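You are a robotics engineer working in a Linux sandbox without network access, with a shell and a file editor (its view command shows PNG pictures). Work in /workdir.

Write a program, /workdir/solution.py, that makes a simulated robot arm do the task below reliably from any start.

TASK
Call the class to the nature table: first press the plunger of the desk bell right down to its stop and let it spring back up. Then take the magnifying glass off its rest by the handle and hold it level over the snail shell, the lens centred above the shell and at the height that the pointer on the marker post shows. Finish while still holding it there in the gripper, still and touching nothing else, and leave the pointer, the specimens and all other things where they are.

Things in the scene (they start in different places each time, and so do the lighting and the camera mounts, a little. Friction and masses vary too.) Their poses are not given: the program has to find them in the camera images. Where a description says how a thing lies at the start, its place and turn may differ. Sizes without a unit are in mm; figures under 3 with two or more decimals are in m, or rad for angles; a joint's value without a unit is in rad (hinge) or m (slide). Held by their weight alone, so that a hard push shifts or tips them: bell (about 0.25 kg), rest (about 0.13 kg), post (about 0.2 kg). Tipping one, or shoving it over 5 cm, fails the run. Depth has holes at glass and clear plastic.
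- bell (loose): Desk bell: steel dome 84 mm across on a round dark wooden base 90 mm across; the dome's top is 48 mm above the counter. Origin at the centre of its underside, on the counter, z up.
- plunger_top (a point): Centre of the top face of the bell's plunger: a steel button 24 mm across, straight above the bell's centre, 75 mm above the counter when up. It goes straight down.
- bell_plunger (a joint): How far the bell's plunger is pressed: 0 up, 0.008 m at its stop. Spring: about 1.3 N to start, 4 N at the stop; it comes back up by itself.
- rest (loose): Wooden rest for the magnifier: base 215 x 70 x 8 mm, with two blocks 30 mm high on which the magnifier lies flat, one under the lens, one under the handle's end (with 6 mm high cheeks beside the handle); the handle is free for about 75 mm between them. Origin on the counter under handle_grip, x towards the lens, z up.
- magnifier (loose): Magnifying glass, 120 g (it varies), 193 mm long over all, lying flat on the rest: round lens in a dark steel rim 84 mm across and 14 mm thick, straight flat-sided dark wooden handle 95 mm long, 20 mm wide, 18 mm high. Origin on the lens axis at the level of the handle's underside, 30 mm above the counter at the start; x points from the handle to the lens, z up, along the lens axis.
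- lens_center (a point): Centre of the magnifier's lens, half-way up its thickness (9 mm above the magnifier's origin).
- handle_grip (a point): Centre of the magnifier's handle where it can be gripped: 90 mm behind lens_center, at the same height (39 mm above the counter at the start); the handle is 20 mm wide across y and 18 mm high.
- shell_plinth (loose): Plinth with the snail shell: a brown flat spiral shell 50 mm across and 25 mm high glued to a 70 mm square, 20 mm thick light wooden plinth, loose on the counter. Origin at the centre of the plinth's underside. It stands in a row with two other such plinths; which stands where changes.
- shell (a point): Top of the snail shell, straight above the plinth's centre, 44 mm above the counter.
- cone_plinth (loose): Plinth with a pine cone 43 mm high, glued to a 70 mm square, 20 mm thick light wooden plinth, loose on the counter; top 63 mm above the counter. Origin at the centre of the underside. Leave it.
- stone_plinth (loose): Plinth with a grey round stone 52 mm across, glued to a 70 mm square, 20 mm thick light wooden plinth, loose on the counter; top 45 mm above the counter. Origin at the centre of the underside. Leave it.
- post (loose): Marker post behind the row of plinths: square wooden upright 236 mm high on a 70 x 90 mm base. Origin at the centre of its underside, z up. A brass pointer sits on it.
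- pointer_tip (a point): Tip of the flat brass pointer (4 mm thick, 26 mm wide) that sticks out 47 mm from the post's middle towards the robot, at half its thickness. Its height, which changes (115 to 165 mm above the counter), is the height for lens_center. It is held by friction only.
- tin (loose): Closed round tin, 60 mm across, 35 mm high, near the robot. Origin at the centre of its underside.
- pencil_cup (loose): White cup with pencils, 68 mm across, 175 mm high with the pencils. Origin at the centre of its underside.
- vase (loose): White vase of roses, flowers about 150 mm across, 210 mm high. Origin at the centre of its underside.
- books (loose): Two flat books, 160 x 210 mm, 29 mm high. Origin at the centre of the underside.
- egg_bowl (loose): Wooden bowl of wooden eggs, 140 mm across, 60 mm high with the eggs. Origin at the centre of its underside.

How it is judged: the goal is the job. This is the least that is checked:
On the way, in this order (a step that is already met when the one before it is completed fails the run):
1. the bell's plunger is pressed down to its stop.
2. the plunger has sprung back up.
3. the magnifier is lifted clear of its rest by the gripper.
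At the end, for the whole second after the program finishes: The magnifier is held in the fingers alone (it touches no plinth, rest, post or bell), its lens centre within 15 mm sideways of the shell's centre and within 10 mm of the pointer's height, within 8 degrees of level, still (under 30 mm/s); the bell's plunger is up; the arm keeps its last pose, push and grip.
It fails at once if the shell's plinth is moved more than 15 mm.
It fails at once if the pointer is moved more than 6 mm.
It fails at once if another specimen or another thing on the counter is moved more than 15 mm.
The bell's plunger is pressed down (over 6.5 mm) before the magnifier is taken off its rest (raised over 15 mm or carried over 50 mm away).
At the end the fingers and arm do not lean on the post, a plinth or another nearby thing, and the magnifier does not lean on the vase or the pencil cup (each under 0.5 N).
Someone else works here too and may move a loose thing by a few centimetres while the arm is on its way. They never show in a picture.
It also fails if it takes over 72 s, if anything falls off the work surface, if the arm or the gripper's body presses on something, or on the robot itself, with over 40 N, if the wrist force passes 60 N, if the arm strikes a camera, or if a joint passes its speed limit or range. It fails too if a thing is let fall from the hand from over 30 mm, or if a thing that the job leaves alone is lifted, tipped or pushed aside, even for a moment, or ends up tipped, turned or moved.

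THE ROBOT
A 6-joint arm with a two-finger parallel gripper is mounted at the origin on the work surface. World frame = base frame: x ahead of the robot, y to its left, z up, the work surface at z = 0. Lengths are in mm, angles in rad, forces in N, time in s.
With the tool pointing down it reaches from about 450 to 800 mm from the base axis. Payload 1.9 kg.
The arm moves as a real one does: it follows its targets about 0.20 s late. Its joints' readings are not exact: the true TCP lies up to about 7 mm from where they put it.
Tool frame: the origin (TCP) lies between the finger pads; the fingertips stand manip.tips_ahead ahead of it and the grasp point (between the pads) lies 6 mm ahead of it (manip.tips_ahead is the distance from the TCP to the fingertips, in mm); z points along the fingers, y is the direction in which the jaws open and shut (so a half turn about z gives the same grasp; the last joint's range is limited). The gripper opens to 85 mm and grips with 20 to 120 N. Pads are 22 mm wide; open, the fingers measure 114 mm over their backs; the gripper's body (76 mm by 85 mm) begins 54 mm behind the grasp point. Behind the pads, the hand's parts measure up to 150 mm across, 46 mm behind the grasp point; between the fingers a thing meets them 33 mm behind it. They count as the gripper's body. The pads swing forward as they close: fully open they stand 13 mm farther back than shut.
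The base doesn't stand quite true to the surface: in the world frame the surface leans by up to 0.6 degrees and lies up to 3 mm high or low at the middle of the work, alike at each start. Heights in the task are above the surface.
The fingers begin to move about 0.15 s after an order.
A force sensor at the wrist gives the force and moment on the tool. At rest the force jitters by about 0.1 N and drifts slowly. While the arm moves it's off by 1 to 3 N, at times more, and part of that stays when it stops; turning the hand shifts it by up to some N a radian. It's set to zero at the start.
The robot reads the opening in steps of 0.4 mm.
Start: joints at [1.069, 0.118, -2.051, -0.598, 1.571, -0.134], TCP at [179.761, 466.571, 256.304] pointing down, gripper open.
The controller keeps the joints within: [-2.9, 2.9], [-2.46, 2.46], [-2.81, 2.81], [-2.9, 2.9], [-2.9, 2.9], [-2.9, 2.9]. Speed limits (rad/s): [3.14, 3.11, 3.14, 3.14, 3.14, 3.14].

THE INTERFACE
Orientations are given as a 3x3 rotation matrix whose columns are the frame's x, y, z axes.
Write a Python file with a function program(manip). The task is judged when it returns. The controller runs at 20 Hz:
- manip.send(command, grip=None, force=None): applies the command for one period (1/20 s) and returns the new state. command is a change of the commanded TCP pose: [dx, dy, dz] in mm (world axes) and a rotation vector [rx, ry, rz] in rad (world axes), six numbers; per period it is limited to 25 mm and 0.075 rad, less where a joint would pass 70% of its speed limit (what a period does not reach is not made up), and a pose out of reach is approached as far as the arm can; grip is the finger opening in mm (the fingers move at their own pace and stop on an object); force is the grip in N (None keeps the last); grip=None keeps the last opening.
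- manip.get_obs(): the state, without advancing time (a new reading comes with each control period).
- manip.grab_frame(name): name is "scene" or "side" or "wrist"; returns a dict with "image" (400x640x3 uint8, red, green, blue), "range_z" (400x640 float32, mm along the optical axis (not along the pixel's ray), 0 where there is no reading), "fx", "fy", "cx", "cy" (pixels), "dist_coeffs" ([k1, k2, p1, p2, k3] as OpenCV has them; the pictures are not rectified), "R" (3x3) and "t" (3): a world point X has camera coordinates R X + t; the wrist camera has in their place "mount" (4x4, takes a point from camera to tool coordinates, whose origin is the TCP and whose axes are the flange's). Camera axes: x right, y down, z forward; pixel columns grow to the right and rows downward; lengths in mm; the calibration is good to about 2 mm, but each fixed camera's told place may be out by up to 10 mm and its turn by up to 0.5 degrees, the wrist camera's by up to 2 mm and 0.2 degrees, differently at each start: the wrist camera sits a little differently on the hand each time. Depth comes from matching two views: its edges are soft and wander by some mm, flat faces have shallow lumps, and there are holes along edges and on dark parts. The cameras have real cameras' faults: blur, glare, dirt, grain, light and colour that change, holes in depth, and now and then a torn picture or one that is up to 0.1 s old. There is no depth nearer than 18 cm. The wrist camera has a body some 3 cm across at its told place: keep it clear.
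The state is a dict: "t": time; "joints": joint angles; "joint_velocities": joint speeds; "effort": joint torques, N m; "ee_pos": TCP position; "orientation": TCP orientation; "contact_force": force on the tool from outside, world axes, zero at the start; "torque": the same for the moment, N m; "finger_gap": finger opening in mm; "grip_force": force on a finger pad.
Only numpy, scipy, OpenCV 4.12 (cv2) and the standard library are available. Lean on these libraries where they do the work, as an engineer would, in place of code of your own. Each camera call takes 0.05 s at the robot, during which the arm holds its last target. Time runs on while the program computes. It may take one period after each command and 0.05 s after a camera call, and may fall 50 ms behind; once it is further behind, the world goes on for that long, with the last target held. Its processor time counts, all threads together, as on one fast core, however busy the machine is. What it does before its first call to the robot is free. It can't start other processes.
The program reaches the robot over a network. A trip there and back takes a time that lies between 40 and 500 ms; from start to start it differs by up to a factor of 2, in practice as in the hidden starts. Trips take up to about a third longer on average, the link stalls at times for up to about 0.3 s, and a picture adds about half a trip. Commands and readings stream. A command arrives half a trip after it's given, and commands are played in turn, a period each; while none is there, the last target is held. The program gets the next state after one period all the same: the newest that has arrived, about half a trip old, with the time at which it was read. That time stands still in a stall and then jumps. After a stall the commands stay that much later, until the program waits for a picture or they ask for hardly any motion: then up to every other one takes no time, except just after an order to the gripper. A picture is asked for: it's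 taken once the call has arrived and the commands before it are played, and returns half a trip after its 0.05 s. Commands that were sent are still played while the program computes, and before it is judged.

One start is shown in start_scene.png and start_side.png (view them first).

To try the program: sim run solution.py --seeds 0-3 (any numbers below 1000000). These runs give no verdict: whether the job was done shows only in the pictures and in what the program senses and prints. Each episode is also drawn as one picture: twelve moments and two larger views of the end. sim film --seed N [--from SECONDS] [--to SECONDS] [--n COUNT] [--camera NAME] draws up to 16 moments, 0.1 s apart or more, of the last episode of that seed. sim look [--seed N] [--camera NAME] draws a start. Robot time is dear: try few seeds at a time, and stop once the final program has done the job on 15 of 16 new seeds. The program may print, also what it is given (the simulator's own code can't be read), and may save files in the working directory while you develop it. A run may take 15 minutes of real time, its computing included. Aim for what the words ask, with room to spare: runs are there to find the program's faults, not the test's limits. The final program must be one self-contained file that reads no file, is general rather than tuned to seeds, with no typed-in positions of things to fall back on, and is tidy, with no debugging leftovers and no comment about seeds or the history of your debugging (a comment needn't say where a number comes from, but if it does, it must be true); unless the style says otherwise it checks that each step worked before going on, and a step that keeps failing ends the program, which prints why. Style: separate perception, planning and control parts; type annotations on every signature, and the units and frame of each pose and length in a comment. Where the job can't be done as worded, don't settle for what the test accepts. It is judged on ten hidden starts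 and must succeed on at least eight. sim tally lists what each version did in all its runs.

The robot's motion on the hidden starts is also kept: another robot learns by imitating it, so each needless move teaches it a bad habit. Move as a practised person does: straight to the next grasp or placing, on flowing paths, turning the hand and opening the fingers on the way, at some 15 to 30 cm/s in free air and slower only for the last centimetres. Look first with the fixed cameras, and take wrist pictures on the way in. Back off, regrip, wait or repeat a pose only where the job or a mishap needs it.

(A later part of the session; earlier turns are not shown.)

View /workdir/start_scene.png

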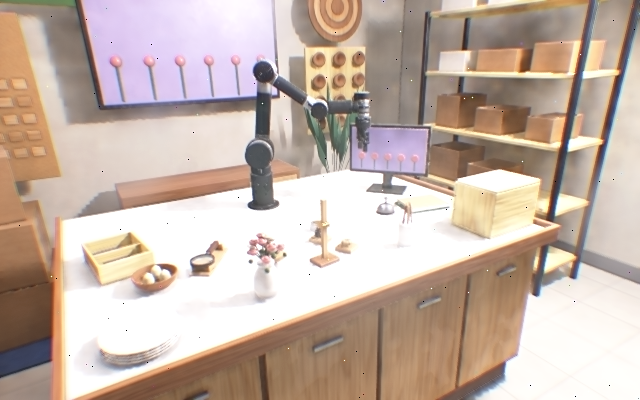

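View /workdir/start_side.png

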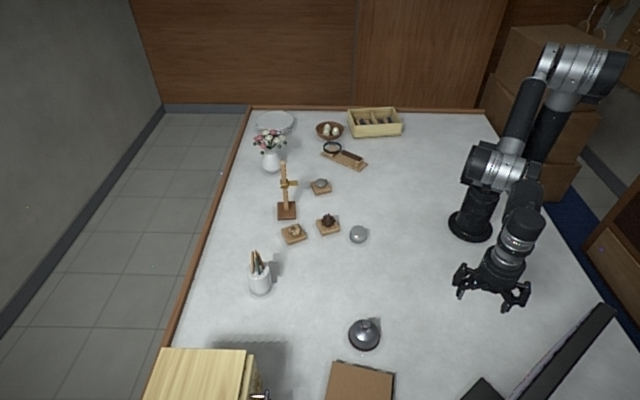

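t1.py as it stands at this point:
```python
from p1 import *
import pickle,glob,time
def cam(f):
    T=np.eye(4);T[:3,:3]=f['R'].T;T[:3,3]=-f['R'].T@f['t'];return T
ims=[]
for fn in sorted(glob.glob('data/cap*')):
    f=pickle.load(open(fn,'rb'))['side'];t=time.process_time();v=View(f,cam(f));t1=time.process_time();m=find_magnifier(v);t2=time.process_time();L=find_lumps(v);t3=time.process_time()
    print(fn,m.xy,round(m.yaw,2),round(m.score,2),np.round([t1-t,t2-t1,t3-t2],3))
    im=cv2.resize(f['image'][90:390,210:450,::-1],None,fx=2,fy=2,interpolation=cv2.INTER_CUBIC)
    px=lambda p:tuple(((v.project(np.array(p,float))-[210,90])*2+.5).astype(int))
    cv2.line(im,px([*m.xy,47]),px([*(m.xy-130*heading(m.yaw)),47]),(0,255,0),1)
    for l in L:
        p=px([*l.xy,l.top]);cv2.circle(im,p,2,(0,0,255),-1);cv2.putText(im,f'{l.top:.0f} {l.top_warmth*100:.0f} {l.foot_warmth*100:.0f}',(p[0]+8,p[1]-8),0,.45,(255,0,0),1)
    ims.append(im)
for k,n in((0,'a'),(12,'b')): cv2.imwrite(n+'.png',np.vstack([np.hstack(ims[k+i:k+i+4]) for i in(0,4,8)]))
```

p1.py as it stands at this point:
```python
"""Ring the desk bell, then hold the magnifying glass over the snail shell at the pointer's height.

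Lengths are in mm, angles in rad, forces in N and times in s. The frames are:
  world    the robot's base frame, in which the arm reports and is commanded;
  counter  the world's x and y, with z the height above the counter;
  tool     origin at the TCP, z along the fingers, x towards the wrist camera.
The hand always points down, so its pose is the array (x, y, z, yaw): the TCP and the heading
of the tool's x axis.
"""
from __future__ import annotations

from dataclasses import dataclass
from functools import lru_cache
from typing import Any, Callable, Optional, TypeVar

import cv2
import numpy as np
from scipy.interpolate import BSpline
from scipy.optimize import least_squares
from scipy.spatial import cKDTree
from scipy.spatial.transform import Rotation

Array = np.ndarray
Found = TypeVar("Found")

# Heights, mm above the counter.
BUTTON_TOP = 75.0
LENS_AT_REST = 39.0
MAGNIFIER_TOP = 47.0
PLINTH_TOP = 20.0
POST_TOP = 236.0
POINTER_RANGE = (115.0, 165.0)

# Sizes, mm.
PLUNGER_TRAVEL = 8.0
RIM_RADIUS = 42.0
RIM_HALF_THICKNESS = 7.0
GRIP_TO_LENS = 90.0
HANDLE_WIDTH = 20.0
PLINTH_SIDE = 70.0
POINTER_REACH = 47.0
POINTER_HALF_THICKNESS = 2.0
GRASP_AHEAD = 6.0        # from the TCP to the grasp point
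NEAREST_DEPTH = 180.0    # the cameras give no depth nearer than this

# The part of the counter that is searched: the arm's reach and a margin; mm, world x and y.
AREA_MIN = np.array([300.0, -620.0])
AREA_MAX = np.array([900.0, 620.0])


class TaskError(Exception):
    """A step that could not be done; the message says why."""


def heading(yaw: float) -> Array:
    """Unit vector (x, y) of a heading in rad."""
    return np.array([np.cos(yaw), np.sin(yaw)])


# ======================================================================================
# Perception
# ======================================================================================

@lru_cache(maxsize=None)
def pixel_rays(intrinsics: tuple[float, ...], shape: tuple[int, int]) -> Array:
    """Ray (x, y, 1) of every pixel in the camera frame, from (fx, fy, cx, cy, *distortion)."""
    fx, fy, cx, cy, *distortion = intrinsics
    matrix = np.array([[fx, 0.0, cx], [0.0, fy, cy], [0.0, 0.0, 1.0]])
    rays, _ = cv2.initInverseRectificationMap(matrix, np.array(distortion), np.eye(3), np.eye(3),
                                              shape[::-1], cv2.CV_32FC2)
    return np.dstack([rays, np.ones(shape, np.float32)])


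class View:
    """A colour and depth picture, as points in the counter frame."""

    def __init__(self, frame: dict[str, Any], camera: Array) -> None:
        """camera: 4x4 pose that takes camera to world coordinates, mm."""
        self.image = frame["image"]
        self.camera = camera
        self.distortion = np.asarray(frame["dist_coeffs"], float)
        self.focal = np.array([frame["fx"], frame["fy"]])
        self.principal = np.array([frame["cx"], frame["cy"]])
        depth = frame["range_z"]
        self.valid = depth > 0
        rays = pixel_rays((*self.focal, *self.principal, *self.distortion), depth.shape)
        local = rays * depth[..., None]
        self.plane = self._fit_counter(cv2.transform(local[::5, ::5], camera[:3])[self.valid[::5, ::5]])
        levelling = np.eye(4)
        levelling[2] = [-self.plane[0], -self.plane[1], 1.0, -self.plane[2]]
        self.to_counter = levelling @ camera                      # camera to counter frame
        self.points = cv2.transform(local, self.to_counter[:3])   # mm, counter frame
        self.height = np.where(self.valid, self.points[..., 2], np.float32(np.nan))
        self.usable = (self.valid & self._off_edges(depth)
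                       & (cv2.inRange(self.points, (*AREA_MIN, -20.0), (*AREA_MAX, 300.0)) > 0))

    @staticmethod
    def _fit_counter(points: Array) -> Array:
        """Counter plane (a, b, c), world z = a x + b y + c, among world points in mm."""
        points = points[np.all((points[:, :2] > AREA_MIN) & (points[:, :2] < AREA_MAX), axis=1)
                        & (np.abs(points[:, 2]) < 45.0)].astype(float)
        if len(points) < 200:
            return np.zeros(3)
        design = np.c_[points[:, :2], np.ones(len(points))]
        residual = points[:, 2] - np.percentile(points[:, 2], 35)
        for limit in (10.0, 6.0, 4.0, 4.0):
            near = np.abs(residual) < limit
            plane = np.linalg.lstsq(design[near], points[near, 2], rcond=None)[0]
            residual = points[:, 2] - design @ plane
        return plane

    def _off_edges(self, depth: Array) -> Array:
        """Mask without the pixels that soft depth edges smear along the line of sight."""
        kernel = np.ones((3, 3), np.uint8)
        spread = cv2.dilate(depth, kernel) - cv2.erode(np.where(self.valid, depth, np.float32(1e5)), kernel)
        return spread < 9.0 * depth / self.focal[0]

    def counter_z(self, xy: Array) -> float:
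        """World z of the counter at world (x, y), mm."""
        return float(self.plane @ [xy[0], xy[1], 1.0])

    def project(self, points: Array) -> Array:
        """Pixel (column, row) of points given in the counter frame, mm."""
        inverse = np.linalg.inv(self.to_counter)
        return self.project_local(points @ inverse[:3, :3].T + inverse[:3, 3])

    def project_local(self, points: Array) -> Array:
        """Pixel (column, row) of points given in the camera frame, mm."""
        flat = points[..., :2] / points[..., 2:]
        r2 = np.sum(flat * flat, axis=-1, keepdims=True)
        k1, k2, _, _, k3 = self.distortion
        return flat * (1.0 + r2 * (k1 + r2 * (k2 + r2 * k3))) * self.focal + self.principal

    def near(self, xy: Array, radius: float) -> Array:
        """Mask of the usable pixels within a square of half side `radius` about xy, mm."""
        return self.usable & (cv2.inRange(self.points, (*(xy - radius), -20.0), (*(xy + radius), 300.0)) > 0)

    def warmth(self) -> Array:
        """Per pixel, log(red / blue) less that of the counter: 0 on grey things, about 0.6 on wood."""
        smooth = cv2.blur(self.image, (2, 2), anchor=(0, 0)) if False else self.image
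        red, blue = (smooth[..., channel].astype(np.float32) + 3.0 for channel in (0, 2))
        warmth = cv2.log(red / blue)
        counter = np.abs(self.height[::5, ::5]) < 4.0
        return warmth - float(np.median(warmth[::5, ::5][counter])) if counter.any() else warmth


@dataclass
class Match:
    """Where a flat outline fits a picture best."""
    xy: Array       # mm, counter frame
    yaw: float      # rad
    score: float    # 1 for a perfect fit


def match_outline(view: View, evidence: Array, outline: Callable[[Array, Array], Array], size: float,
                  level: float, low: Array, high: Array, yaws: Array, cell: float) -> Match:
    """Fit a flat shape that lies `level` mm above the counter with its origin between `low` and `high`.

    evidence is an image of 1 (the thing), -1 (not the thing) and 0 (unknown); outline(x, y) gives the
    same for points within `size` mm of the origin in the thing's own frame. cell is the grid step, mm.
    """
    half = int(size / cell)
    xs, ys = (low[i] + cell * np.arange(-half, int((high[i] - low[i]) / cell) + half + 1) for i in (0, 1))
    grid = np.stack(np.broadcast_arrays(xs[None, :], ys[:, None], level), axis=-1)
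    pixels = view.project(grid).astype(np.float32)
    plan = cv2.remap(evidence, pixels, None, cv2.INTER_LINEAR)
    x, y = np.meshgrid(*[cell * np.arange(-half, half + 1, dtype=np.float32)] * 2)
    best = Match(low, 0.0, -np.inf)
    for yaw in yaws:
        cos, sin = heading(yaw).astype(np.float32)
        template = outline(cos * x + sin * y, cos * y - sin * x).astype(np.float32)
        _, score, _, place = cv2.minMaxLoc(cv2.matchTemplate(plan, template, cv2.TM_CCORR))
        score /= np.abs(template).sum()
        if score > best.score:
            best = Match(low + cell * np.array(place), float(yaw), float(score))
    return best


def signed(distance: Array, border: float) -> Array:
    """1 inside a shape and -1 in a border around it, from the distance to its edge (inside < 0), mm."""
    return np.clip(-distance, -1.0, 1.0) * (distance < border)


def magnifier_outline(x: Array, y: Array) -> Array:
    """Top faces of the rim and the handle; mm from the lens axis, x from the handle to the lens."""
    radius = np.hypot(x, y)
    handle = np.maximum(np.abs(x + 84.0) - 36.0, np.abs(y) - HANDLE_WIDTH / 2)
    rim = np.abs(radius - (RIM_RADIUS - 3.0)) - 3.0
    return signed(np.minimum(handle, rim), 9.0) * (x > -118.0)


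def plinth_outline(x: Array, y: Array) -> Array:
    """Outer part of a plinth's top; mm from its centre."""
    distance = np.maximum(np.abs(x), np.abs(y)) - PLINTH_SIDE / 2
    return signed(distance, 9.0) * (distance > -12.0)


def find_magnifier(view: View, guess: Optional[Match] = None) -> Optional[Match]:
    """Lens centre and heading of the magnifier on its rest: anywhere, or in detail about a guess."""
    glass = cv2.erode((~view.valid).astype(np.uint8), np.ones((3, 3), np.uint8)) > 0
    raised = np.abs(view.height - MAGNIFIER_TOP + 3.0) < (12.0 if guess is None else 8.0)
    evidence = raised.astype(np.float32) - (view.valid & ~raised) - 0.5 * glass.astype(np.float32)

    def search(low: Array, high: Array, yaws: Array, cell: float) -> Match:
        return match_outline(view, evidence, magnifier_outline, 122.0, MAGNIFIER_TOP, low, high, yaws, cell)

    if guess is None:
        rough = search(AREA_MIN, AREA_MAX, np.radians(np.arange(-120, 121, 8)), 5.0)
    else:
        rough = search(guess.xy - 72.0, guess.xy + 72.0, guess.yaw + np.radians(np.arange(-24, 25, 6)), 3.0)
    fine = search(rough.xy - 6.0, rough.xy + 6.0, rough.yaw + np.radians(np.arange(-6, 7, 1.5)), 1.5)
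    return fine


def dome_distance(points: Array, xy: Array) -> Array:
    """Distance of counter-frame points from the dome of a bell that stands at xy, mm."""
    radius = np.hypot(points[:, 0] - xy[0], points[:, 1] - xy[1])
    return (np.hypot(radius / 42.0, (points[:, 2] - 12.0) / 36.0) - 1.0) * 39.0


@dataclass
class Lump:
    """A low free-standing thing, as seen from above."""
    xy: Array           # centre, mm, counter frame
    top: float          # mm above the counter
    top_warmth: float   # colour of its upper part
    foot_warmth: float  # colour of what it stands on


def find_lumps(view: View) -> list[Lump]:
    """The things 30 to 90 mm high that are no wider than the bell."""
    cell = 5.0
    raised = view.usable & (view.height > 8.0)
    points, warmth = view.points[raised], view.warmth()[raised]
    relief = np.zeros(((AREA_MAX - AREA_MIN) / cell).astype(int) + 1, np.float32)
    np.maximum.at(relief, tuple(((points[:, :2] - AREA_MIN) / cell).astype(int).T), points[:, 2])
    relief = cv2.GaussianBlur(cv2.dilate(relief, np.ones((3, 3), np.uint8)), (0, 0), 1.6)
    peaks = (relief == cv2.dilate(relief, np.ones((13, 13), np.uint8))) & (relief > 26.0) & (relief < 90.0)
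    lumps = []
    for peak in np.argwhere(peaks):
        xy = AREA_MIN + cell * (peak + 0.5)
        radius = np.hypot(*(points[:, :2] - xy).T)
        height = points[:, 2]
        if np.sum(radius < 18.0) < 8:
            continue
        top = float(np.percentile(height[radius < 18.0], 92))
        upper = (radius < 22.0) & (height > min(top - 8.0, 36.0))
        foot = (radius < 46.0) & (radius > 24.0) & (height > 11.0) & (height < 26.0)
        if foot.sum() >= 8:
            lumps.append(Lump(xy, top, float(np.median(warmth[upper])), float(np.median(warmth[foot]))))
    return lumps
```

```bash
cd /workdir; python3 - <<'E'
s=open('p1.py').read()
head=s[:s.index('@dataclass\nclass Match')]
head=head.replace("        smooth = cv2.blur(self.image, (2, 2), anchor=(0, 0)) if False else self.image\n","").replace("(smooth[...","(self.image[...").replace("about 0.6 on wood","about 0.35 on wood")
head=head.replace("from scipy.interpolate import BSpline\n","from scipy import ndimage\nfrom scipy.interpolate import BPoly\n")
i=head.index('    def near(');j=head.index('    def warmth(')
head=head[:i]+head[j:]
open('h.py','w').write(head)
E
cat > p2.py <<'E'
@dataclass
class Match:
    """Where a flat outline fits a picture best."""
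    xy: Array       # mm, counter frame
    yaw: float      # rad
    score: float    # 1 for a perfect fit, 0 for none


Outline = Callable[[Array, Array], list[Array]]


def match_outline(view: View, evidence: list[Array], outline: Outline, size: float, level: float,
                  centre: Array, reach: Array | float, yaws: Array, cell: float) -> Match:
    """Fit a flat shape that lies `level` mm above the counter within `reach` mm of `centre` (x, y).

    evidence holds images of 1 (yes), -1 (no) and 0 (unknown). outline(x, y) gives what each should
    show within `size` mm of the shape's origin, in the shape's own frame. cell is the grid step, mm.
    """
    half = int(size / cell)
    steps = np.broadcast_to(np.ceil(reach / cell), 2).astype(int)
    xs, ys = (centre[i] + cell * np.arange(-half - steps[i], half + steps[i] + 1) for i in (0, 1))
    grid = np.stack(np.broadcast_arrays(xs[None, :], ys[:, None], level), axis=-1).astype(np.float32)
    pixels = view.project(grid).astype(np.float32)
    plans = [cv2.remap(image.astype(np.float32), pixels, None, cv2.INTER_LINEAR) for image in evidence]
    x, y = np.meshgrid(*[cell * np.arange(-half, half + 1, dtype=np.float32)] * 2)
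    best = Match(centre, 0.0, -np.inf)
    for yaw in yaws:
        cos, sin = heading(yaw).astype(np.float32)
        scores = 0.0
        for plan, template in zip(plans, outline(cos * x + sin * y, cos * y - sin * x)):
            yes, no = np.maximum(template, 0.0), np.maximum(-template, 0.0)
            balanced = (yes / yes.sum() - no / no.sum()) / (2 * len(plans))
            scores = scores + cv2.matchTemplate(plan, balanced.astype(np.float32), cv2.TM_CCORR)
        _, score, _, place = cv2.minMaxLoc(scores)
        if score > best.score:
            best = Match(centre + cell * (np.array(place) - steps), float(yaw), float(score))
    return best


def shape_mask(distance: Array) -> Array:
    """1 inside a shape and -1 in a border around it, from the distance to its edge (< 0 inside), mm."""
    return np.clip(-distance, -1.0, 1.0) * (distance < 9.0)


def lens_outline(x: Array, y: Array) -> list[Array]:
    """The rim's top face and the glass; mm from the lens axis."""
    radius = np.hypot(x, y)
    return [shape_mask(np.abs(radius - RIM_RADIUS + 3.0) - 3.0), shape_mask(radius - RIM_RADIUS + 6.0)]


def magnifier_outline(x: Array, y: Array) -> list[Array]:
    """Top faces of the rim and the handle; mm from the lens axis, x from the handle to the lens."""
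    handle = np.maximum(np.abs(x + 95.0) - 40.0, np.abs(y) - HANDLE_WIDTH / 2)
    rim = np.abs(np.hypot(x, y) - RIM_RADIUS + 3.0) - 3.0
    return [shape_mask(np.minimum(handle, rim)) * (np.hypot(x, y) < 120.0)]


def plinth_outline(x: Array, y: Array) -> list[Array]:
    """Outer part of a plinth's top; mm from its centre."""
    distance = np.maximum(np.abs(x), np.abs(y)) - PLINTH_SIDE / 2
    return [shape_mask(distance) * (distance > -9.0)]


def find_magnifier(view: View, guess: Optional[Match] = None) -> Optional[Match]:
    """Lens centre and heading of the magnifier on its rest: anywhere, or in detail near a guess."""
    band = 12.0 if guess is None else 6.0
    raised = view.valid * np.where(np.abs(view.height - MAGNIFIER_TOP + band / 4) < band, 1.0, -1.0)
    glass = np.where(view.valid, -1.0, 1.0)
    if guess is None:
        centre, reach, yaws = (AREA_MIN + AREA_MAX) / 2, (AREA_MAX - AREA_MIN) / 2, np.arange(-180, 180, 5)
    else:
        centre, reach, yaws = guess.xy, 90.0, np.degrees(guess.yaw) + np.arange(-40, 41, 4)
    lens = match_outline(view, [raised, glass], lens_outline, 54.0, MAGNIFIER_TOP, centre, reach, np.zeros(1), 3.0)
    rough = match_outline(view, [raised], magnifier_outline, 120.0, MAGNIFIER_TOP, lens.xy, 3.0,
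                          np.radians(yaws), 3.0)
    fine = match_outline(view, [raised], magnifier_outline, 120.0, MAGNIFIER_TOP, rough.xy, 4.0,
                         rough.yaw + np.radians(np.arange(-4, 5)), 1.0)
    note('mag', lens.score, fine)
    return fine if lens.score > 0.3 and fine.score > 0.25 else None


@dataclass
class Lump:
    """A low thing on the counter, as seen from above."""
    xy: Array           # centre, mm, counter frame
    top: float          # mm above the counter
    top_warmth: float   # colour of its upper part
    foot_warmth: float  # colour of what it stands on
    crowding: float     # share of its surroundings that is higher than a plinth


def find_lumps(view: View) -> list[Lump]:
    """The peaks of the relief that are 26 to 90 mm high."""
    cell = 5.0
    seen = view.usable & (view.height > 8.0)
    stride = 1 + int(seen.sum()) // 15000
    points, warmth = view.points[seen][::stride], view.warmth()[seen][::stride]
    height = points[:, 2]
    relief = np.zeros(((AREA_MAX - AREA_MIN) / cell).astype(int) + 1, np.float32)
    np.maximum.at(relief, tuple(((points[:, :2] - AREA_MIN) / cell).astype(int).T), height)
    relief = cv2.GaussianBlur(cv2.dilate(relief, np.ones((3, 3), np.uint8)), (0, 0), 1.6)
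    peaks = (relief == cv2.dilate(relief, np.ones((13, 13), np.uint8))) & (relief > 26.0) & (relief < 90.0)
    lumps = []
    for peak in np.argwhere(peaks):
        xy = AREA_MIN + cell * (peak + 0.5)
        core = np.hypot(*(points[:, :2] - xy).T) < 20.0
        if core.sum() < 8:
            continue
        top = float(np.percentile(height[core], 92))
        upper = core & (height > min(top - 8.0, 36.0))
        xy = points[upper, :2].mean(axis=0).astype(float)
        radius = np.hypot(*(points[:, :2] - xy).T)
        foot = (radius > 24.0) & (radius < 46.0) & (height > 11.0) & (height < 26.0)
        around = (radius > 32.0) & (radius < 55.0) & (height < 90.0)
        if foot.sum() >= 8 and around.any():
            lumps.append(Lump(xy, top, float(np.median(warmth[upper])), float(np.median(warmth[foot])),
                              float(np.mean(height[around] > 31.0))))
    return lumps


@dataclass
class Bell:
    """The desk bell."""
    xy: Array                   # centre, mm, counter frame
    button: Optional[float]     # top of the plunger, mm above the counter, if it has depth readings


def find_bell(view: View, guess: Optional[Array] = None) -> Optional[Bell]:
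    """The grey lump that best fits the bell's dome; guess is its expected (x, y), mm, counter frame."""
    def dome_distance(xy: Array, points: Array) -> Array:
        radius = np.hypot(points[:, 0] - xy[0], points[:, 1] - xy[1])
        return (np.hypot(radius / 42.0, (points[:, 2] - 12.0) / 36.0) - 1.0) * 39.0

    cloud = view.points[view.usable & (view.height > 22.0) & (view.height < 85.0)].astype(float)
    best, least_error = None, 2.5
    for lump in find_lumps(view):
        if guess is None and (lump.top < 54.0 or lump.top_warmth > 0.15 or lump.foot_warmth > 0.2):
            continue
        if guess is not None and (lump.top < 44.0 or np.linalg.norm(lump.xy - guess) > 90.0):
            continue
        points = cloud[np.hypot(*(cloud[:, :2] - lump.xy).T) < 48.0]
        dome = points[points[:, 2] < 47.0]
        if len(dome) < 40:
            continue
        fit = least_squares(dome_distance, lump.xy, loss="soft_l1", args=(dome[::1 + len(dome) // 1500],))
        error = float(np.median(np.abs(fit.fun)))
        note('bell', lump, fit.x, error)
        if error < least_error:
            button = points[(np.hypot(*(points[:, :2] - fit.x).T) < 10.0) & (points[:, 2] > 58.0), 2]
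            best, least_error = Bell(fit.x, float(np.median(button)) if len(button) >= 15 else None), error
    return best


@dataclass
class Shell:
    """A sighting of the snail shell."""
    xy: Array       # centre, mm, counter frame
    doubt: float    # squared deviation from what the shell looks like, in standard deviations


def find_shell(view: View, magnifier: Optional[Match]) -> Optional[Shell]:
    """The specimen that is as low as the stone and as brown as its plinth."""
    best = None
    for lump in find_lumps(view):
        if magnifier is not None:
            along = np.clip((lump.xy - magnifier.xy) @ heading(magnifier.yaw), -150.0, 0.0)
            if np.linalg.norm(lump.xy - magnifier.xy - along * heading(magnifier.yaw)) < 55.0:
                continue
        deviations = [(lump.top - 43.5) / 2.0, min(lump.top_warmth / max(lump.foot_warmth, 0.05) - 1.0, 0.0) / 0.15,
                      min(lump.foot_warmth - 0.25, 0.0) / 0.05, lump.crowding / 0.05]
        doubt = float(np.sum(np.square(deviations)))
        if doubt < 40: note('shell', lump, doubt)
        if doubt < (11.0 if best is None else best.doubt):
            best = Shell(lump.xy, doubt)
    return best


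@dataclass
class Post:
    """The marker post as a fixed camera sees it."""
    xy: Array       # middle of the upright, mm, counter frame
    pointer: float  # rough height of the pointer, mm above the counter

    @property
    def pointer_xy(self) -> Array:
        """Middle of the pointer's blade, which faces the robot; mm, counter frame."""
        return self.xy - [0.7 * POINTER_REACH, 0.0]


def find_post(view: View) -> Optional[Post]:
    """The thin upright that reaches the post's height."""
    points = view.points[view.usable & (view.height > 40.0)].astype(float)
    tops = points[np.abs(points[:, 2] - POST_TOP + 5.0) < 15.0]
    if len(tops) == 0:
        return None
    columns = cKDTree(points[:, :2]).query_ball_point(tops[:, :2], 16.0)
    column = points[max(columns, key=lambda members: len(np.unique(points[members, 2] // 10.0)))]
    if len(np.unique(column[:, 2] // 10.0)) < 12:
        return None
    face = np.median(column[:, :2], axis=0)
    sight = face - view.camera[:2, 3]
    post = Post(face + 7.0 * sight / np.linalg.norm(sight), POINTER_RANGE[1])
    blade = points[(np.abs(points[:, :2] - post.pointer_xy) < [12.0, 25.0]).all(axis=1)
                   & (np.abs(points[:, 2] - np.mean(POINTER_RANGE)) < 40.0), 2]
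    if len(blade) >= 5:
        post.pointer = float(np.clip(np.percentile(blade, 70) - POINTER_HALF_THICKNESS, *POINTER_RANGE))
    return post


def measure_pointer(view: View, post: Post) -> Optional[float]:
    """Height of the pointer above the counter, mm, from its flat top face in a wrist picture."""
    kernel = np.ones((5, 5), np.uint8)
    height = cv2.medianBlur(np.nan_to_num(view.height), 5)
    flat = ((cv2.morphologyEx(height, cv2.MORPH_GRADIENT, kernel) < 3.0) & view.valid
            & (height > POINTER_RANGE[0] - 5.0) & (height < POINTER_RANGE[1] + 7.0))
    count, labels, stats, _ = cv2.connectedComponentsWithStats(flat.astype(np.uint8), connectivity=4)
    faces = []
    for label in np.flatnonzero(stats[1:, cv2.CC_STAT_AREA] > 120) + 1:
        points = view.points[labels == label]
        width, length = sorted(cv2.minAreaRect(np.ascontiguousarray(points[:, :2]))[1])
        note('ptr', points.mean(0), points[:, 2].std(), width, length, len(points))
        if (width > 13.0 and length < 45.0 and points[:, 2].std() < 1.5
                and np.linalg.norm(points[:, :2].mean(axis=0) - post.pointer_xy) < 90.0):
            faces.append(float(np.median(points[:, 2])))
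    # The collar's top is flat too, but it lies above the blade.
    return min(faces) - POINTER_HALF_THICKNESS if faces else None


def tall_points(view: View) -> Array:
    """Points of the things that stand higher than the bell; mm, counter frame."""
    points = view.points[view.usable & (view.height > BUTTON_TOP + 12.0)]
    _, voxel, count = np.unique((points // 15.0).astype(np.int64) @ [1, 1000, 1000000],
                                return_inverse=True, return_counts=True)
    return points[count[voxel] >= 3].astype(float)


# ======================================================================================
# Planning
# ======================================================================================

UP = np.array([0.0, 0.0, 1.0, 0.0])
YAW_LEVER = 220.0        # mm of travel that count as much as one rad of turn
CRUISE_SPEED = 280.0     # mm/s
LOOK_SPEED = 90.0        # mm/s, while a picture is taken in passing
ARRIVAL_SPEED = 40.0     # mm/s, at the end of a path that goes on after a picture
ACCELERATION = 650.0     # mm/s^2
PERIOD = 0.05            # s
LOOK_HEIGHT = 145.0      # TCP above the counter for a close look, mm; all is then in depth range
WANTED_CLEARANCE = 45.0  # mm
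LEAST_CLEARANCE = 5.0    # mm
TCP_REACH = (430.0, 790.0)   # from the base axis, mm

# Balls (ahead, left, up, radius) that cover the hand and the magnifier in it; mm from the TCP.
HAND_BALLS = np.array([[0, 0, -10, 20], [0, 30, 15, 24], [0, -30, 15, 24], [0, 48, 48, 30], [0, -48, 48, 30],
                       [0, 0, 75, 50], [0, 0, 130, 50], [0, 0, 185, 50], [67, 0, 120, 26]], float)
MAGNIFIER_BALLS = np.array([[-48, 0, -GRASP_AHEAD, 14]] + [
    [GRIP_TO_LENS + 30.0 * np.cos(a), 30.0 * np.sin(a), -GRASP_AHEAD, 13] for a in np.arange(8) * np.pi / 4])


def tool_rotation(yaw: float) -> Array:
    """Orientation in the world of the hand pointing down with its x axis on this heading."""
    cos, sin = heading(yaw)
    return np.array([[cos, sin, 0.0], [sin, -cos, 0.0], [0.0, 0.0, -1.0]])


class Obstacles:
    """Distance to the tall things, each taken as solid down to the counter."""

    CELL = 10.0  # mm

    def __init__(self, points: Array) -> None:
        """points: mm, counter frame."""
        self.points = points
        tops = np.zeros(((AREA_MAX - AREA_MIN) / self.CELL).astype(int) + 2)
        np.maximum.at(tops, tuple(np.rint((points[:, :2] - AREA_MIN) / self.CELL).astype(int).T), points[:, 2])
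        levels = np.arange(0.0, 380.0, self.CELL)
        self.distance = ndimage.distance_transform_edt(levels >= tops[..., None], sampling=self.CELL)

    def clearance(self, poses: Array, balls: Array) -> Array:
        """Least gap, mm, between the balls and any obstacle at each hand pose (..., 4)."""
        x, y, z, yaw = (poses[..., i, None] for i in range(4))
        ahead, left, up, radius = balls.T
        centres = [x + ahead * np.cos(yaw) - left * np.sin(yaw) - AREA_MIN[0],
                   y + ahead * np.sin(yaw) + left * np.cos(yaw) - AREA_MIN[1], z + up]
        distance = ndimage.map_coordinates(self.distance, np.array(centres) / self.CELL, order=1, mode="nearest")
        return np.min(distance - radius, axis=-1)


def bezier(controls: Array, count: int) -> Array:
    """`count` poses along the Bezier curves with these control poses (..., n, 4)."""
    basis = BPoly(np.eye(controls.shape[-2])[:, None, :], [0.0, 1.0])(np.linspace(0.0, 1.0, count))
    return basis @ controls


def arcs(start: Array, goal: Array, rise: float, fall: float, bows: Array, lifts: Array) -> Array:
    """Control poses of curves from start to goal, one for each sideways bow and extra height, mm.

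    They leave upwards and arrive downwards, the more steeply the larger `rise` and `fall` (mm) are.
    """
    first, last = start + rise * UP, goal + fall * UP
    plain = np.array([start, first, first + (last - first) * 0.3, first + (last - first) * 0.7, last, goal])
    along = (goal - start)[:2] / max(np.linalg.norm((goal - start)[:2]), 1.0)
    shifts = np.array([[-along[1] * bow, along[0] * bow, lift, 0.0] for bow in bows for lift in lifts])
    return plain + np.array([0, 0, 1, 1, 0, 0])[:, None] * shifts[:, None, :]


def arc_lengths(paths: Array) -> Array:
    """Length, mm, of each step of the paths (..., n, 4), with the turn counted in."""
    return np.linalg.norm(np.diff(paths, axis=-2) * [1.0, 1.0, 1.0, YAW_LEVER], axis=-1)


def path_costs(paths: Array, obstacles: Obstacles, balls: Array) -> Array:
    """Length of each path (n, samples, 4), mm, with penalties for tight places and the limits of reach."""
    gaps = obstacles.clearance(paths, balls)
    tight = np.maximum(WANTED_CLEARANCE - gaps, 0.0) ** 2
    radius = np.hypot(paths[..., 0], paths[..., 1])
    beyond = np.maximum(TCP_REACH[0] - radius, 0.0) + np.maximum(radius - TCP_REACH[1], 0.0)
    twist = np.abs(np.arctan2(paths[..., 1], paths[..., 0]) - paths[..., 3])
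    costs = (arc_lengths(paths).sum(axis=1) + 0.3 * tight.max(axis=1) + 1.0 * tight.mean(axis=1)
             + 0.1 * beyond.max(axis=1) ** 2)
    return np.where((gaps.min(axis=1) < LEAST_CLEARANCE) | (twist.max(axis=1) > 2.6), np.inf, costs)


def cheapest(costs: Array, aim: str) -> int:
    """Index of the best path."""
    if not np.isfinite(costs.min()):
        raise TaskError(f"there is no free path to {aim}")
    return int(np.argmin(costs))


def plan_to_bell(start: Array, bell: Array, next_yaw: float, obstacles: Obstacles) -> Array:
    """Path from the hand pose `start` to the look above the bell at (x, y), turning towards `next_yaw`."""
    controls = np.concatenate([
        arcs(start, np.array([*bell, LOOK_HEIGHT + 25.0, yaw]), 0.0, 60.0, np.arange(-160, 161, 80), np.array([0, 80]))
        for yaw in np.arctan2(bell[1], bell[0]) + np.radians(np.arange(-90, 91, 15))])
    paths = bezier(controls, 20)
    pressing = paths[:, -1:] - np.array([35.0, 80.0])[:, None] * UP
    costs = path_costs(np.concatenate([paths, pressing], axis=1), obstacles, HAND_BALLS)
    best = controls[cheapest(costs + 60.0 * np.abs(controls[:, -1, 3] - next_yaw), "the bell")]
    return np.vstack([bezier(best, 120), best[-1] - 25.0 * UP])


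def pointer_margins(paths: Array, post: Post, mount: Array) -> Array:
    """How far inside the wrist camera's field of depth readings the pointer is at each hand pose, mm."""
    dx, dy, dz = np.moveaxis([*post.pointer_xy, post.pointer + 5.0] - paths[..., :3], -1, 0)
    cos, sin = np.cos(paths[..., 3]), np.sin(paths[..., 3])
    tool = np.stack([cos * dx + sin * dy, sin * dx - cos * dy, -dz], axis=-1)
    right, down, depth = np.moveaxis((tool - mount[:3, 3]) @ mount[:3, :3], -1, 0)
    return np.min([depth - NEAREST_DEPTH - 12.0, 1.1 * depth - np.abs(right) - 40.0,
                   0.73 * depth + down - 35.0, 0.1 * depth - down - 25.0], axis=0)


def plan_to_handle(start: Array, goal: Array, post: Post, mount: Array, obstacles: Obstacles) -> tuple[Array, int]:
    """Path between two hand poses that passes a view of the pointer, and the index of that view."""
    controls = arcs(start + 20.0 * UP, goal + 25.0 * UP, 70.0, 50.0, np.arange(-240, 241, 30), np.arange(0, 241, 20))
    paths = bezier(controls, 24)
    unseen = np.maximum(-pointer_margins(paths, post, mount).max(axis=1), 0.0)
    best = controls[cheapest(path_costs(paths, obstacles, HAND_BALLS) + 15.0 * unseen, "the magnifier")]
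    path = np.vstack([start, bezier(best, 120), goal])
    return path, int(np.argmax(pointer_margins(path, post, mount)))


def plan_to_shell(start: Array, lens_goal: Array, obstacles: Obstacles) -> Array:
    """Path that lifts the magnifier off its rest and brings its lens to 25 mm above `lens_goal`, mm."""
    yaws = start[3] + np.radians(np.arange(-100, 101, 10))
    goals = [np.array([*(lens_goal[:2] - GRIP_TO_LENS * heading(yaw)), lens_goal[2] + GRASP_AHEAD, yaw]) for yaw in yaws]
    controls = np.concatenate([arcs(start + 45.0 * UP, goal + 35.0 * UP, 70.0, 20.0,
                                    np.arange(-180, 181, 60), np.array([0, 120])) for goal in goals])
    paths = bezier(controls, 20)
    paths = np.concatenate([paths, paths[:, -1:] - 35.0 * UP], axis=1)
    best = controls[cheapest(path_costs(paths, obstacles, np.vstack([HAND_BALLS, MAGNIFIER_BALLS])), "the shell")]
    return np.vstack([start, bezier(best, 120), best[-1] - 10.0 * UP])


def plan_descent(start: Array, goal: Array) -> Array:
    """Path down from one hand pose to another that makes its sideways correction early."""
    drop = start[2] - goal[2]
    return bezier(np.array([start, start - 0.15 * drop * UP, goal + 0.7 * drop * UP, goal + 0.4 * drop * UP, goal]), 40)


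def time_path(path: Array, first: float, last: float, top: float = CRUISE_SPEED) -> Array:
    """Hand poses, one per control period, along a path; its first, last and top speeds are in mm/s."""
    length = np.r_[0.0, np.cumsum(arc_lengths(path))]
    if length[-1] < 0.1:
        return path[-1:]
    place = np.linspace(0.0, length[-1], max(int(length[-1] / 3.0), 8))
    poses = np.column_stack([np.interp(place, length, column) for column in path.T])
    bend = np.linalg.norm(np.gradient(np.gradient(poses[:, :3], place, axis=0), place, axis=0), axis=1)
    limit = np.minimum(top ** 2, 1.5 * ACCELERATION / np.maximum(ndimage.uniform_filter1d(bend, 7), 1e-6))
    limit[0], limit[-1] = first ** 2, last ** 2
    speed = np.sqrt(np.min(limit + 2.0 * ACCELERATION * np.abs(place[:, None] - place), axis=1))
    clock = np.r_[0.0, np.cumsum(2.0 * np.diff(place) / (speed[1:] + speed[:-1]))]
    ticks = np.linspace(0.0, clock[-1], int(np.ceil(clock[-1] / PERIOD)) + 1)[1:]
    return np.column_stack([np.interp(ticks, clock, column) for column in poses.T])


# ======================================================================================
# Control
# ======================================================================================

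class Robot:
    """Streams hand poses to the arm and takes pictures."""

    def __init__(self, manip: Any) -> None:
        self.manip = manip
        self.tips_ahead = float(manip.tips_ahead)   # from the TCP to the shut fingertips, mm
        self.state = manip.get_obs()
        rotation = self.state["orientation"]
        self.target = np.array([*self.state["ee_pos"], np.arctan2(rotation[1, 0], rotation[0, 0])])  # world
        self.opening: Optional[float] = None        # ordered finger opening, mm
        self.squeeze: Optional[float] = None        # ordered grip, N
        self.mount = np.eye(4)                      # wrist camera to tool frame, mm

    def step(self, pose: Array) -> None:
        """Command a hand pose (world) for one period."""
        change = pose - self.target
        self.state = self.manip.send([*change[:3], 0.0, 0.0, change[3]], grip=self.opening, force=self.squeeze)
        self.target = pose.copy()

    def follow(self, poses: Array, bump: float = 12.0) -> bool:
        """Command the poses in turn; stop and return False if the force changes by over `bump` N."""
        free = self.state["contact_force"]
        for pose in poses:
            self.step(pose)
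            if np.linalg.norm(self.state["contact_force"] - free) > bump:
                return False
        return True

    def settle(self) -> None:
        """Hold the target until the arm has come to rest."""
        for _ in range(30):
            self.step(self.target)
            if (np.linalg.norm(self.state["ee_pos"] - self.target[:3]) < 3.0
                    and np.abs(self.state["joint_velocities"]).max() < 0.02):
                return

    def look(self, camera: str) -> View:
        """Take a picture."""
        before = self.state
        frame = self.manip.grab_frame(camera)
        self.state = self.manip.get_obs()
        pose = np.eye(4)
        if "mount" not in frame:
            pose[:3, :3], pose[:3, 3] = frame["R"].T, -frame["R"].T @ frame["t"]
            return View(frame, pose)
        # The picture is taken late in the time between the two readings.
        share = 0.75
        turn = Rotation.from_matrix(self.state["orientation"] @ before["orientation"].T).as_rotvec()
        pose[:3, :3] = Rotation.from_rotvec(share * turn).as_matrix() @ before["orientation"]
        pose[:3, 3] = before["ee_pos"] + share * (self.state["ee_pos"] - before["ee_pos"])
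        self.mount = frame["mount"]
        return View(frame, pose @ self.mount)

E
cat > p3.py <<'E'
def program(manip):
    r=Robot(manip); v=r.look('side'); r.look('wrist')
    bell=find_bell(v); mag=find_magnifier(v); post=find_post(v); shell=find_shell(v,mag); obs=Obstacles(tall_points(v))
    note(bell,mag,post,shell)
    r.opening=0.
    r.follow(time_path(plan_to_bell(r.target,bell.xy,mag.yaw,obs),0,ARRIVAL_SPEED))
    w=r.look('wrist'); b=find_bell(w,bell.xy); note(b,w.counter_z(b.xy))
    top=w.counter_z(b.xy)+75+25
    r.follow(time_path(plan_descent(r.target,np.r_[b.xy,top+4,r.target[3]]),ARRIVAL_SPEED,25,150))
    f0=r.state['contact_force'][2]
    while r.target[2]>top-20 and r.state['contact_force'][2]-f0<8:
        r.step(r.target-UP*(1.2 if r.target[2]>top-6 else .6))
    for i in range(4): r.step(r.target)
    note('top',top)
    grip=lambda m:m.xy-90*heading(m.yaw)
    path,k=plan_to_handle(r.target,np.r_[grip(mag),LOOK_HEIGHT,mag.yaw],post,r.mount,obs)
    r.follow(time_path(path[:k+1],0,LOOK_SPEED),40)
    r.opening=50.
    w=r.look('wrist'); H=measure_pointer(w,post); s2=find_shell(w,mag); note(H,s2)
    r.follow(time_path(path[k:],LOOK_SPEED,ARRIVAL_SPEED))
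    w=r.look('wrist'); m=find_magnifier(w,mag); z0=w.counter_z(m.xy); note(z0)
    r.follow(time_path(plan_descent(r.target,np.r_[grip(m),z0+45,m.yaw]),ARRIVAL_SPEED,0,180))
    r.settle(); r.look('wrist')
    r.opening=0.; r.squeeze=80.
    for i in range(14): r.step(r.target)
    r.look('wrist'); r.look('side')
    r.follow(time_path(plan_to_shell(r.target,np.r_[(s2 or shell).xy,H],obs),0,ARRIVAL_SPEED))
    r.look('wrist')
    r.follow(time_path(plan_descent(r.target,r.target-25*UP),ARRIVAL_SPEED,0)); r.settle()
    r.look('wrist'); r.look('side')
E
cat > devtail.py <<'E'

import pickle as _pk, time as _tm
_LOG={'notes':[],'steps':[],'frames':[]}
def note(*a):
    _LOG['notes'].append((_LOG['steps'][-1][1]['t'] if _LOG['steps'] else 0,)+tuple(repr(np.round(x,2).tolist()) if isinstance(x,(float,np.ndarray,np.floating)) else str(x) for x in a))
_prog=program
class _M:
    def __init__(s,m): s.m=m; s.tips_ahead=m.tips_ahead; s.tg=np.zeros(6); s.last=m.get_obs()
    def get_obs(s): return s.m.get_obs()
    def send(s,c,grip=None,force=None):
        o=s.m.send(c,grip=grip,force=force); s.tg=s.tg+c; s.last=o; _LOG['steps'].append((s.tg,o,grip)); return o
    def grab_frame(s,n):
        f=s.m.grab_frame(n); g=dict(f); g.update(name=n,before=s.last,after=s.m.get_obs()); s.last=g['after']; _LOG['frames'].append(g); return f
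def program(manip):
    np.set_printoptions(precision=1,suppress=True)
    m=_M(manip); _LOG['start']=m.last
    try:
        _prog(m)
        if EXTRA: m.grab_frame('side'); m.grab_frame('scene')
    finally:
        k=int(_LOG['frames'][0]['t'][0]*100); print('log',k)
        if VERB:
            for n in _LOG['notes']: print(round(n[0],2),*n[1:])
        _pk.dump(_LOG,open(f'data/run{k}.pkl','wb'))
EXTRA=False; VERB=True
E
cat h.py p2.py p3.py devtail.py > dev.py
cat > t1.py <<'E'
import dev
from dev import *
import pickle,glob,time
np.set_printoptions(precision=0,suppress=True,linewidth=200)
def cam(f):
    T=np.eye(4);T[:3,:3]=f['R'].T;T[:3,3]=-f['R'].T@f['t'];return T
mount=pickle.load(open('data/cap0.pkl','rb'))['wrist']['mount']
ims=[]
for fn in sorted(glob.glob('data/cap*')):
    dev._LOG['notes'].clear()
    f=pickle.load(open(fn,'rb'))['side'];T=[time.process_time()];v=View(f,cam(f));m=find_magnifier(v);b=find_bell(v);p=find_post(v);s=find_shell(v,m);ob=Obstacles(tall_points(v));T.append(time.process_time())
    p1=plan_to_bell(np.array([180,466,256,1.2]),b.xy,m.yaw,ob);T.append(time.process_time())
    g=np.r_[m.xy-90*heading(m.yaw),145,m.yaw]
    p2,k=plan_to_handle(p1[-1]-55*UP,g,p,mount,ob);T.append(time.process_time())
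    p3=plan_to_shell(g-100*UP,np.r_[s.xy,p.pointer],ob);T.append(time.process_time())
    N=dev._LOG['notes']
    print(fn[8:-4],'mag',N[0][2],round(m.score,2),'bell',[n[-1] for n in N if n[1]=='bell'],'shell',[n[-1] for n in N if n[1]=='shell'],'ptr %.0f'%p.pointer,'clr',np.array([ob.clearance(p1,HAND_BALLS).min(),ob.clearance(p2,HAND_BALLS).min(),ob.clearance(p3,np.vstack([HAND_BALLS,MAGNIFIER_BALLS])).min()]),'apex',np.array([p2[:,2].max(),pointer_margins(p2,p,mount).max(),k]),'r %.0f'%np.hypot(*p3[-1,:2]),np.diff(T)*1000)
    im=np.full((300,480,3),255,np.uint8);px=lambda q:(int((600-q[1])/2.5),int((900-q[0])/2.5))
    for q in ob.points: cv2.circle(im,px(q),1,(0,0,0))
    cv2.circle(im,px(b.xy),17,(128,128,128),-1);cv2.circle(im,px(s.xy),10,(0,128,255),-1);cv2.circle(im,px(m.xy),17,(0,0,0));cv2.line(im,px(m.xy),px(m.xy-150*heading(m.yaw)),(0,0,0),2);cv2.circle(im,px(p.xy),3,(0,0,255),-1)
    for P,c in((p1,(255,0,0)),(p2,(0,160,0)),(p3,(0,0,255))):
        cv2.polylines(im,[np.array([px(q) for q in P])],False,c);cv2.line(im,px(P[-1]),px(P[-1,:2]+90*heading(P[-1,3])),c,2)
    cv2.circle(im,px(p2[k]),4,(0,160,0));cv2.rectangle(im,(0,0),(479,299),0);cv2.putText(im,fn[8:-4],(5,290),0,.5,0)
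    ims.append(im)
cv2.imwrite('a.png',np.vstack([np.hstack(ims[i:i+4]) for i in range(0,24,4)]))
E
python3 t1.py
```

View /workdir/a.png

```text
0 mag 0.63 0.54 bell ['1.94'] shell ['36.39', '30.82', '22.21', '37.5', '37.06', '35.05', '0.0'] ptr 125 clr [134. 113.  69.] apex [248.   4.  49.] r 643 [676.   7.   9.  17.]
1 mag 0.56 0.42 bell ['1.1'] shell ['1.37', '18.37', '31.03', '34.39'] ptr 133 clr [167. 109.  39.] apex [224.   0.  52.] r 438 [583.   6.  10.  17.]
2 mag 0.49 0.46 bell ['1.17'] shell ['0.15', '39.18', '33.33'] ptr 140 clr [ 92.  76. 118.] apex [236.   3.  45.] r 441 [615.   7.  10.  19.]
3 mag 0.65 0.58 bell ['1.88'] shell ['1.77', '27.7', '33.81', '36.79'] ptr 150 clr [58. 38. 88.] apex [236.   4.  85.] r 421 [685.   7.   9.  17.]
4 mag 0.48 0.43 bell ['1.76'] shell ['31.02', '0.23', '36.31'] ptr 150 clr [137.  60. 101.] apex [248.   2.  68.] r 532 [568.   6.   9.  17.]
5 mag 0.69 0.65 bell ['2.13'] shell ['28.19', '32.22', '34.17', '28.31', '34.62', '36.53', '1.09'] ptr 139 clr [183. 162.  44.] apex [248.   6.  69.] r 617 [572.   7.  10.  18.]
54365 mag 0.69 0.59 bell ['1.58'] shell ['31.2', '0.33', '39.38', '36.06', '31.52', '35.99'] ptr 155 clr [221. 131.  53.] apex [260.   1.  60.] r 470 [571.   7.   9.  18.]
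54990 mag 0.67 0.62 bell ['1.83'] shell ['34.72', '30.49', '39.89', '0.05', '27.46', '20.36'] ptr 143 clr [87. 61. 46.] apex [236.   1.  72.] r 485 [589.   7.   9.  17.]
55416 mag 0.47 0.4 bell ['1.16'] shell ['0.04', '32.16', '34.64', '34.11'] ptr 143 clr [220. 165. 179.] apex [322.  13.  60.] r 428 [565.   6.  10.  17.]
55426 mag 0.71 0.61 bell ['2.16'] shell ['14.61', '34.66', '38.59', '31.58', '0.9', '37.61'] ptr 135 clr [252. 156.  52.] apex [236.   2.  73.] r 565 [572.   6.   9.  17.]
55743 mag 0.45 0.42 bell ['1.15'] shell ['34.33', '39.33', '34.88', '1.41'] ptr 139 clr [147.  76.  35.] apex [236.   6.  62.] r 505 [576.   6.  10.  17.]
Traceback (most recent call last):
  File "/workdir/t1.py", line 12, in <module>
    p1=plan_to_bell(np.array([180,466,256,1.2]),b.xy,m.yaw,ob);T.append(time.process_time())
                                                ^^^^
AttributeError: 'NoneType' object has no attribute 'xy'
```

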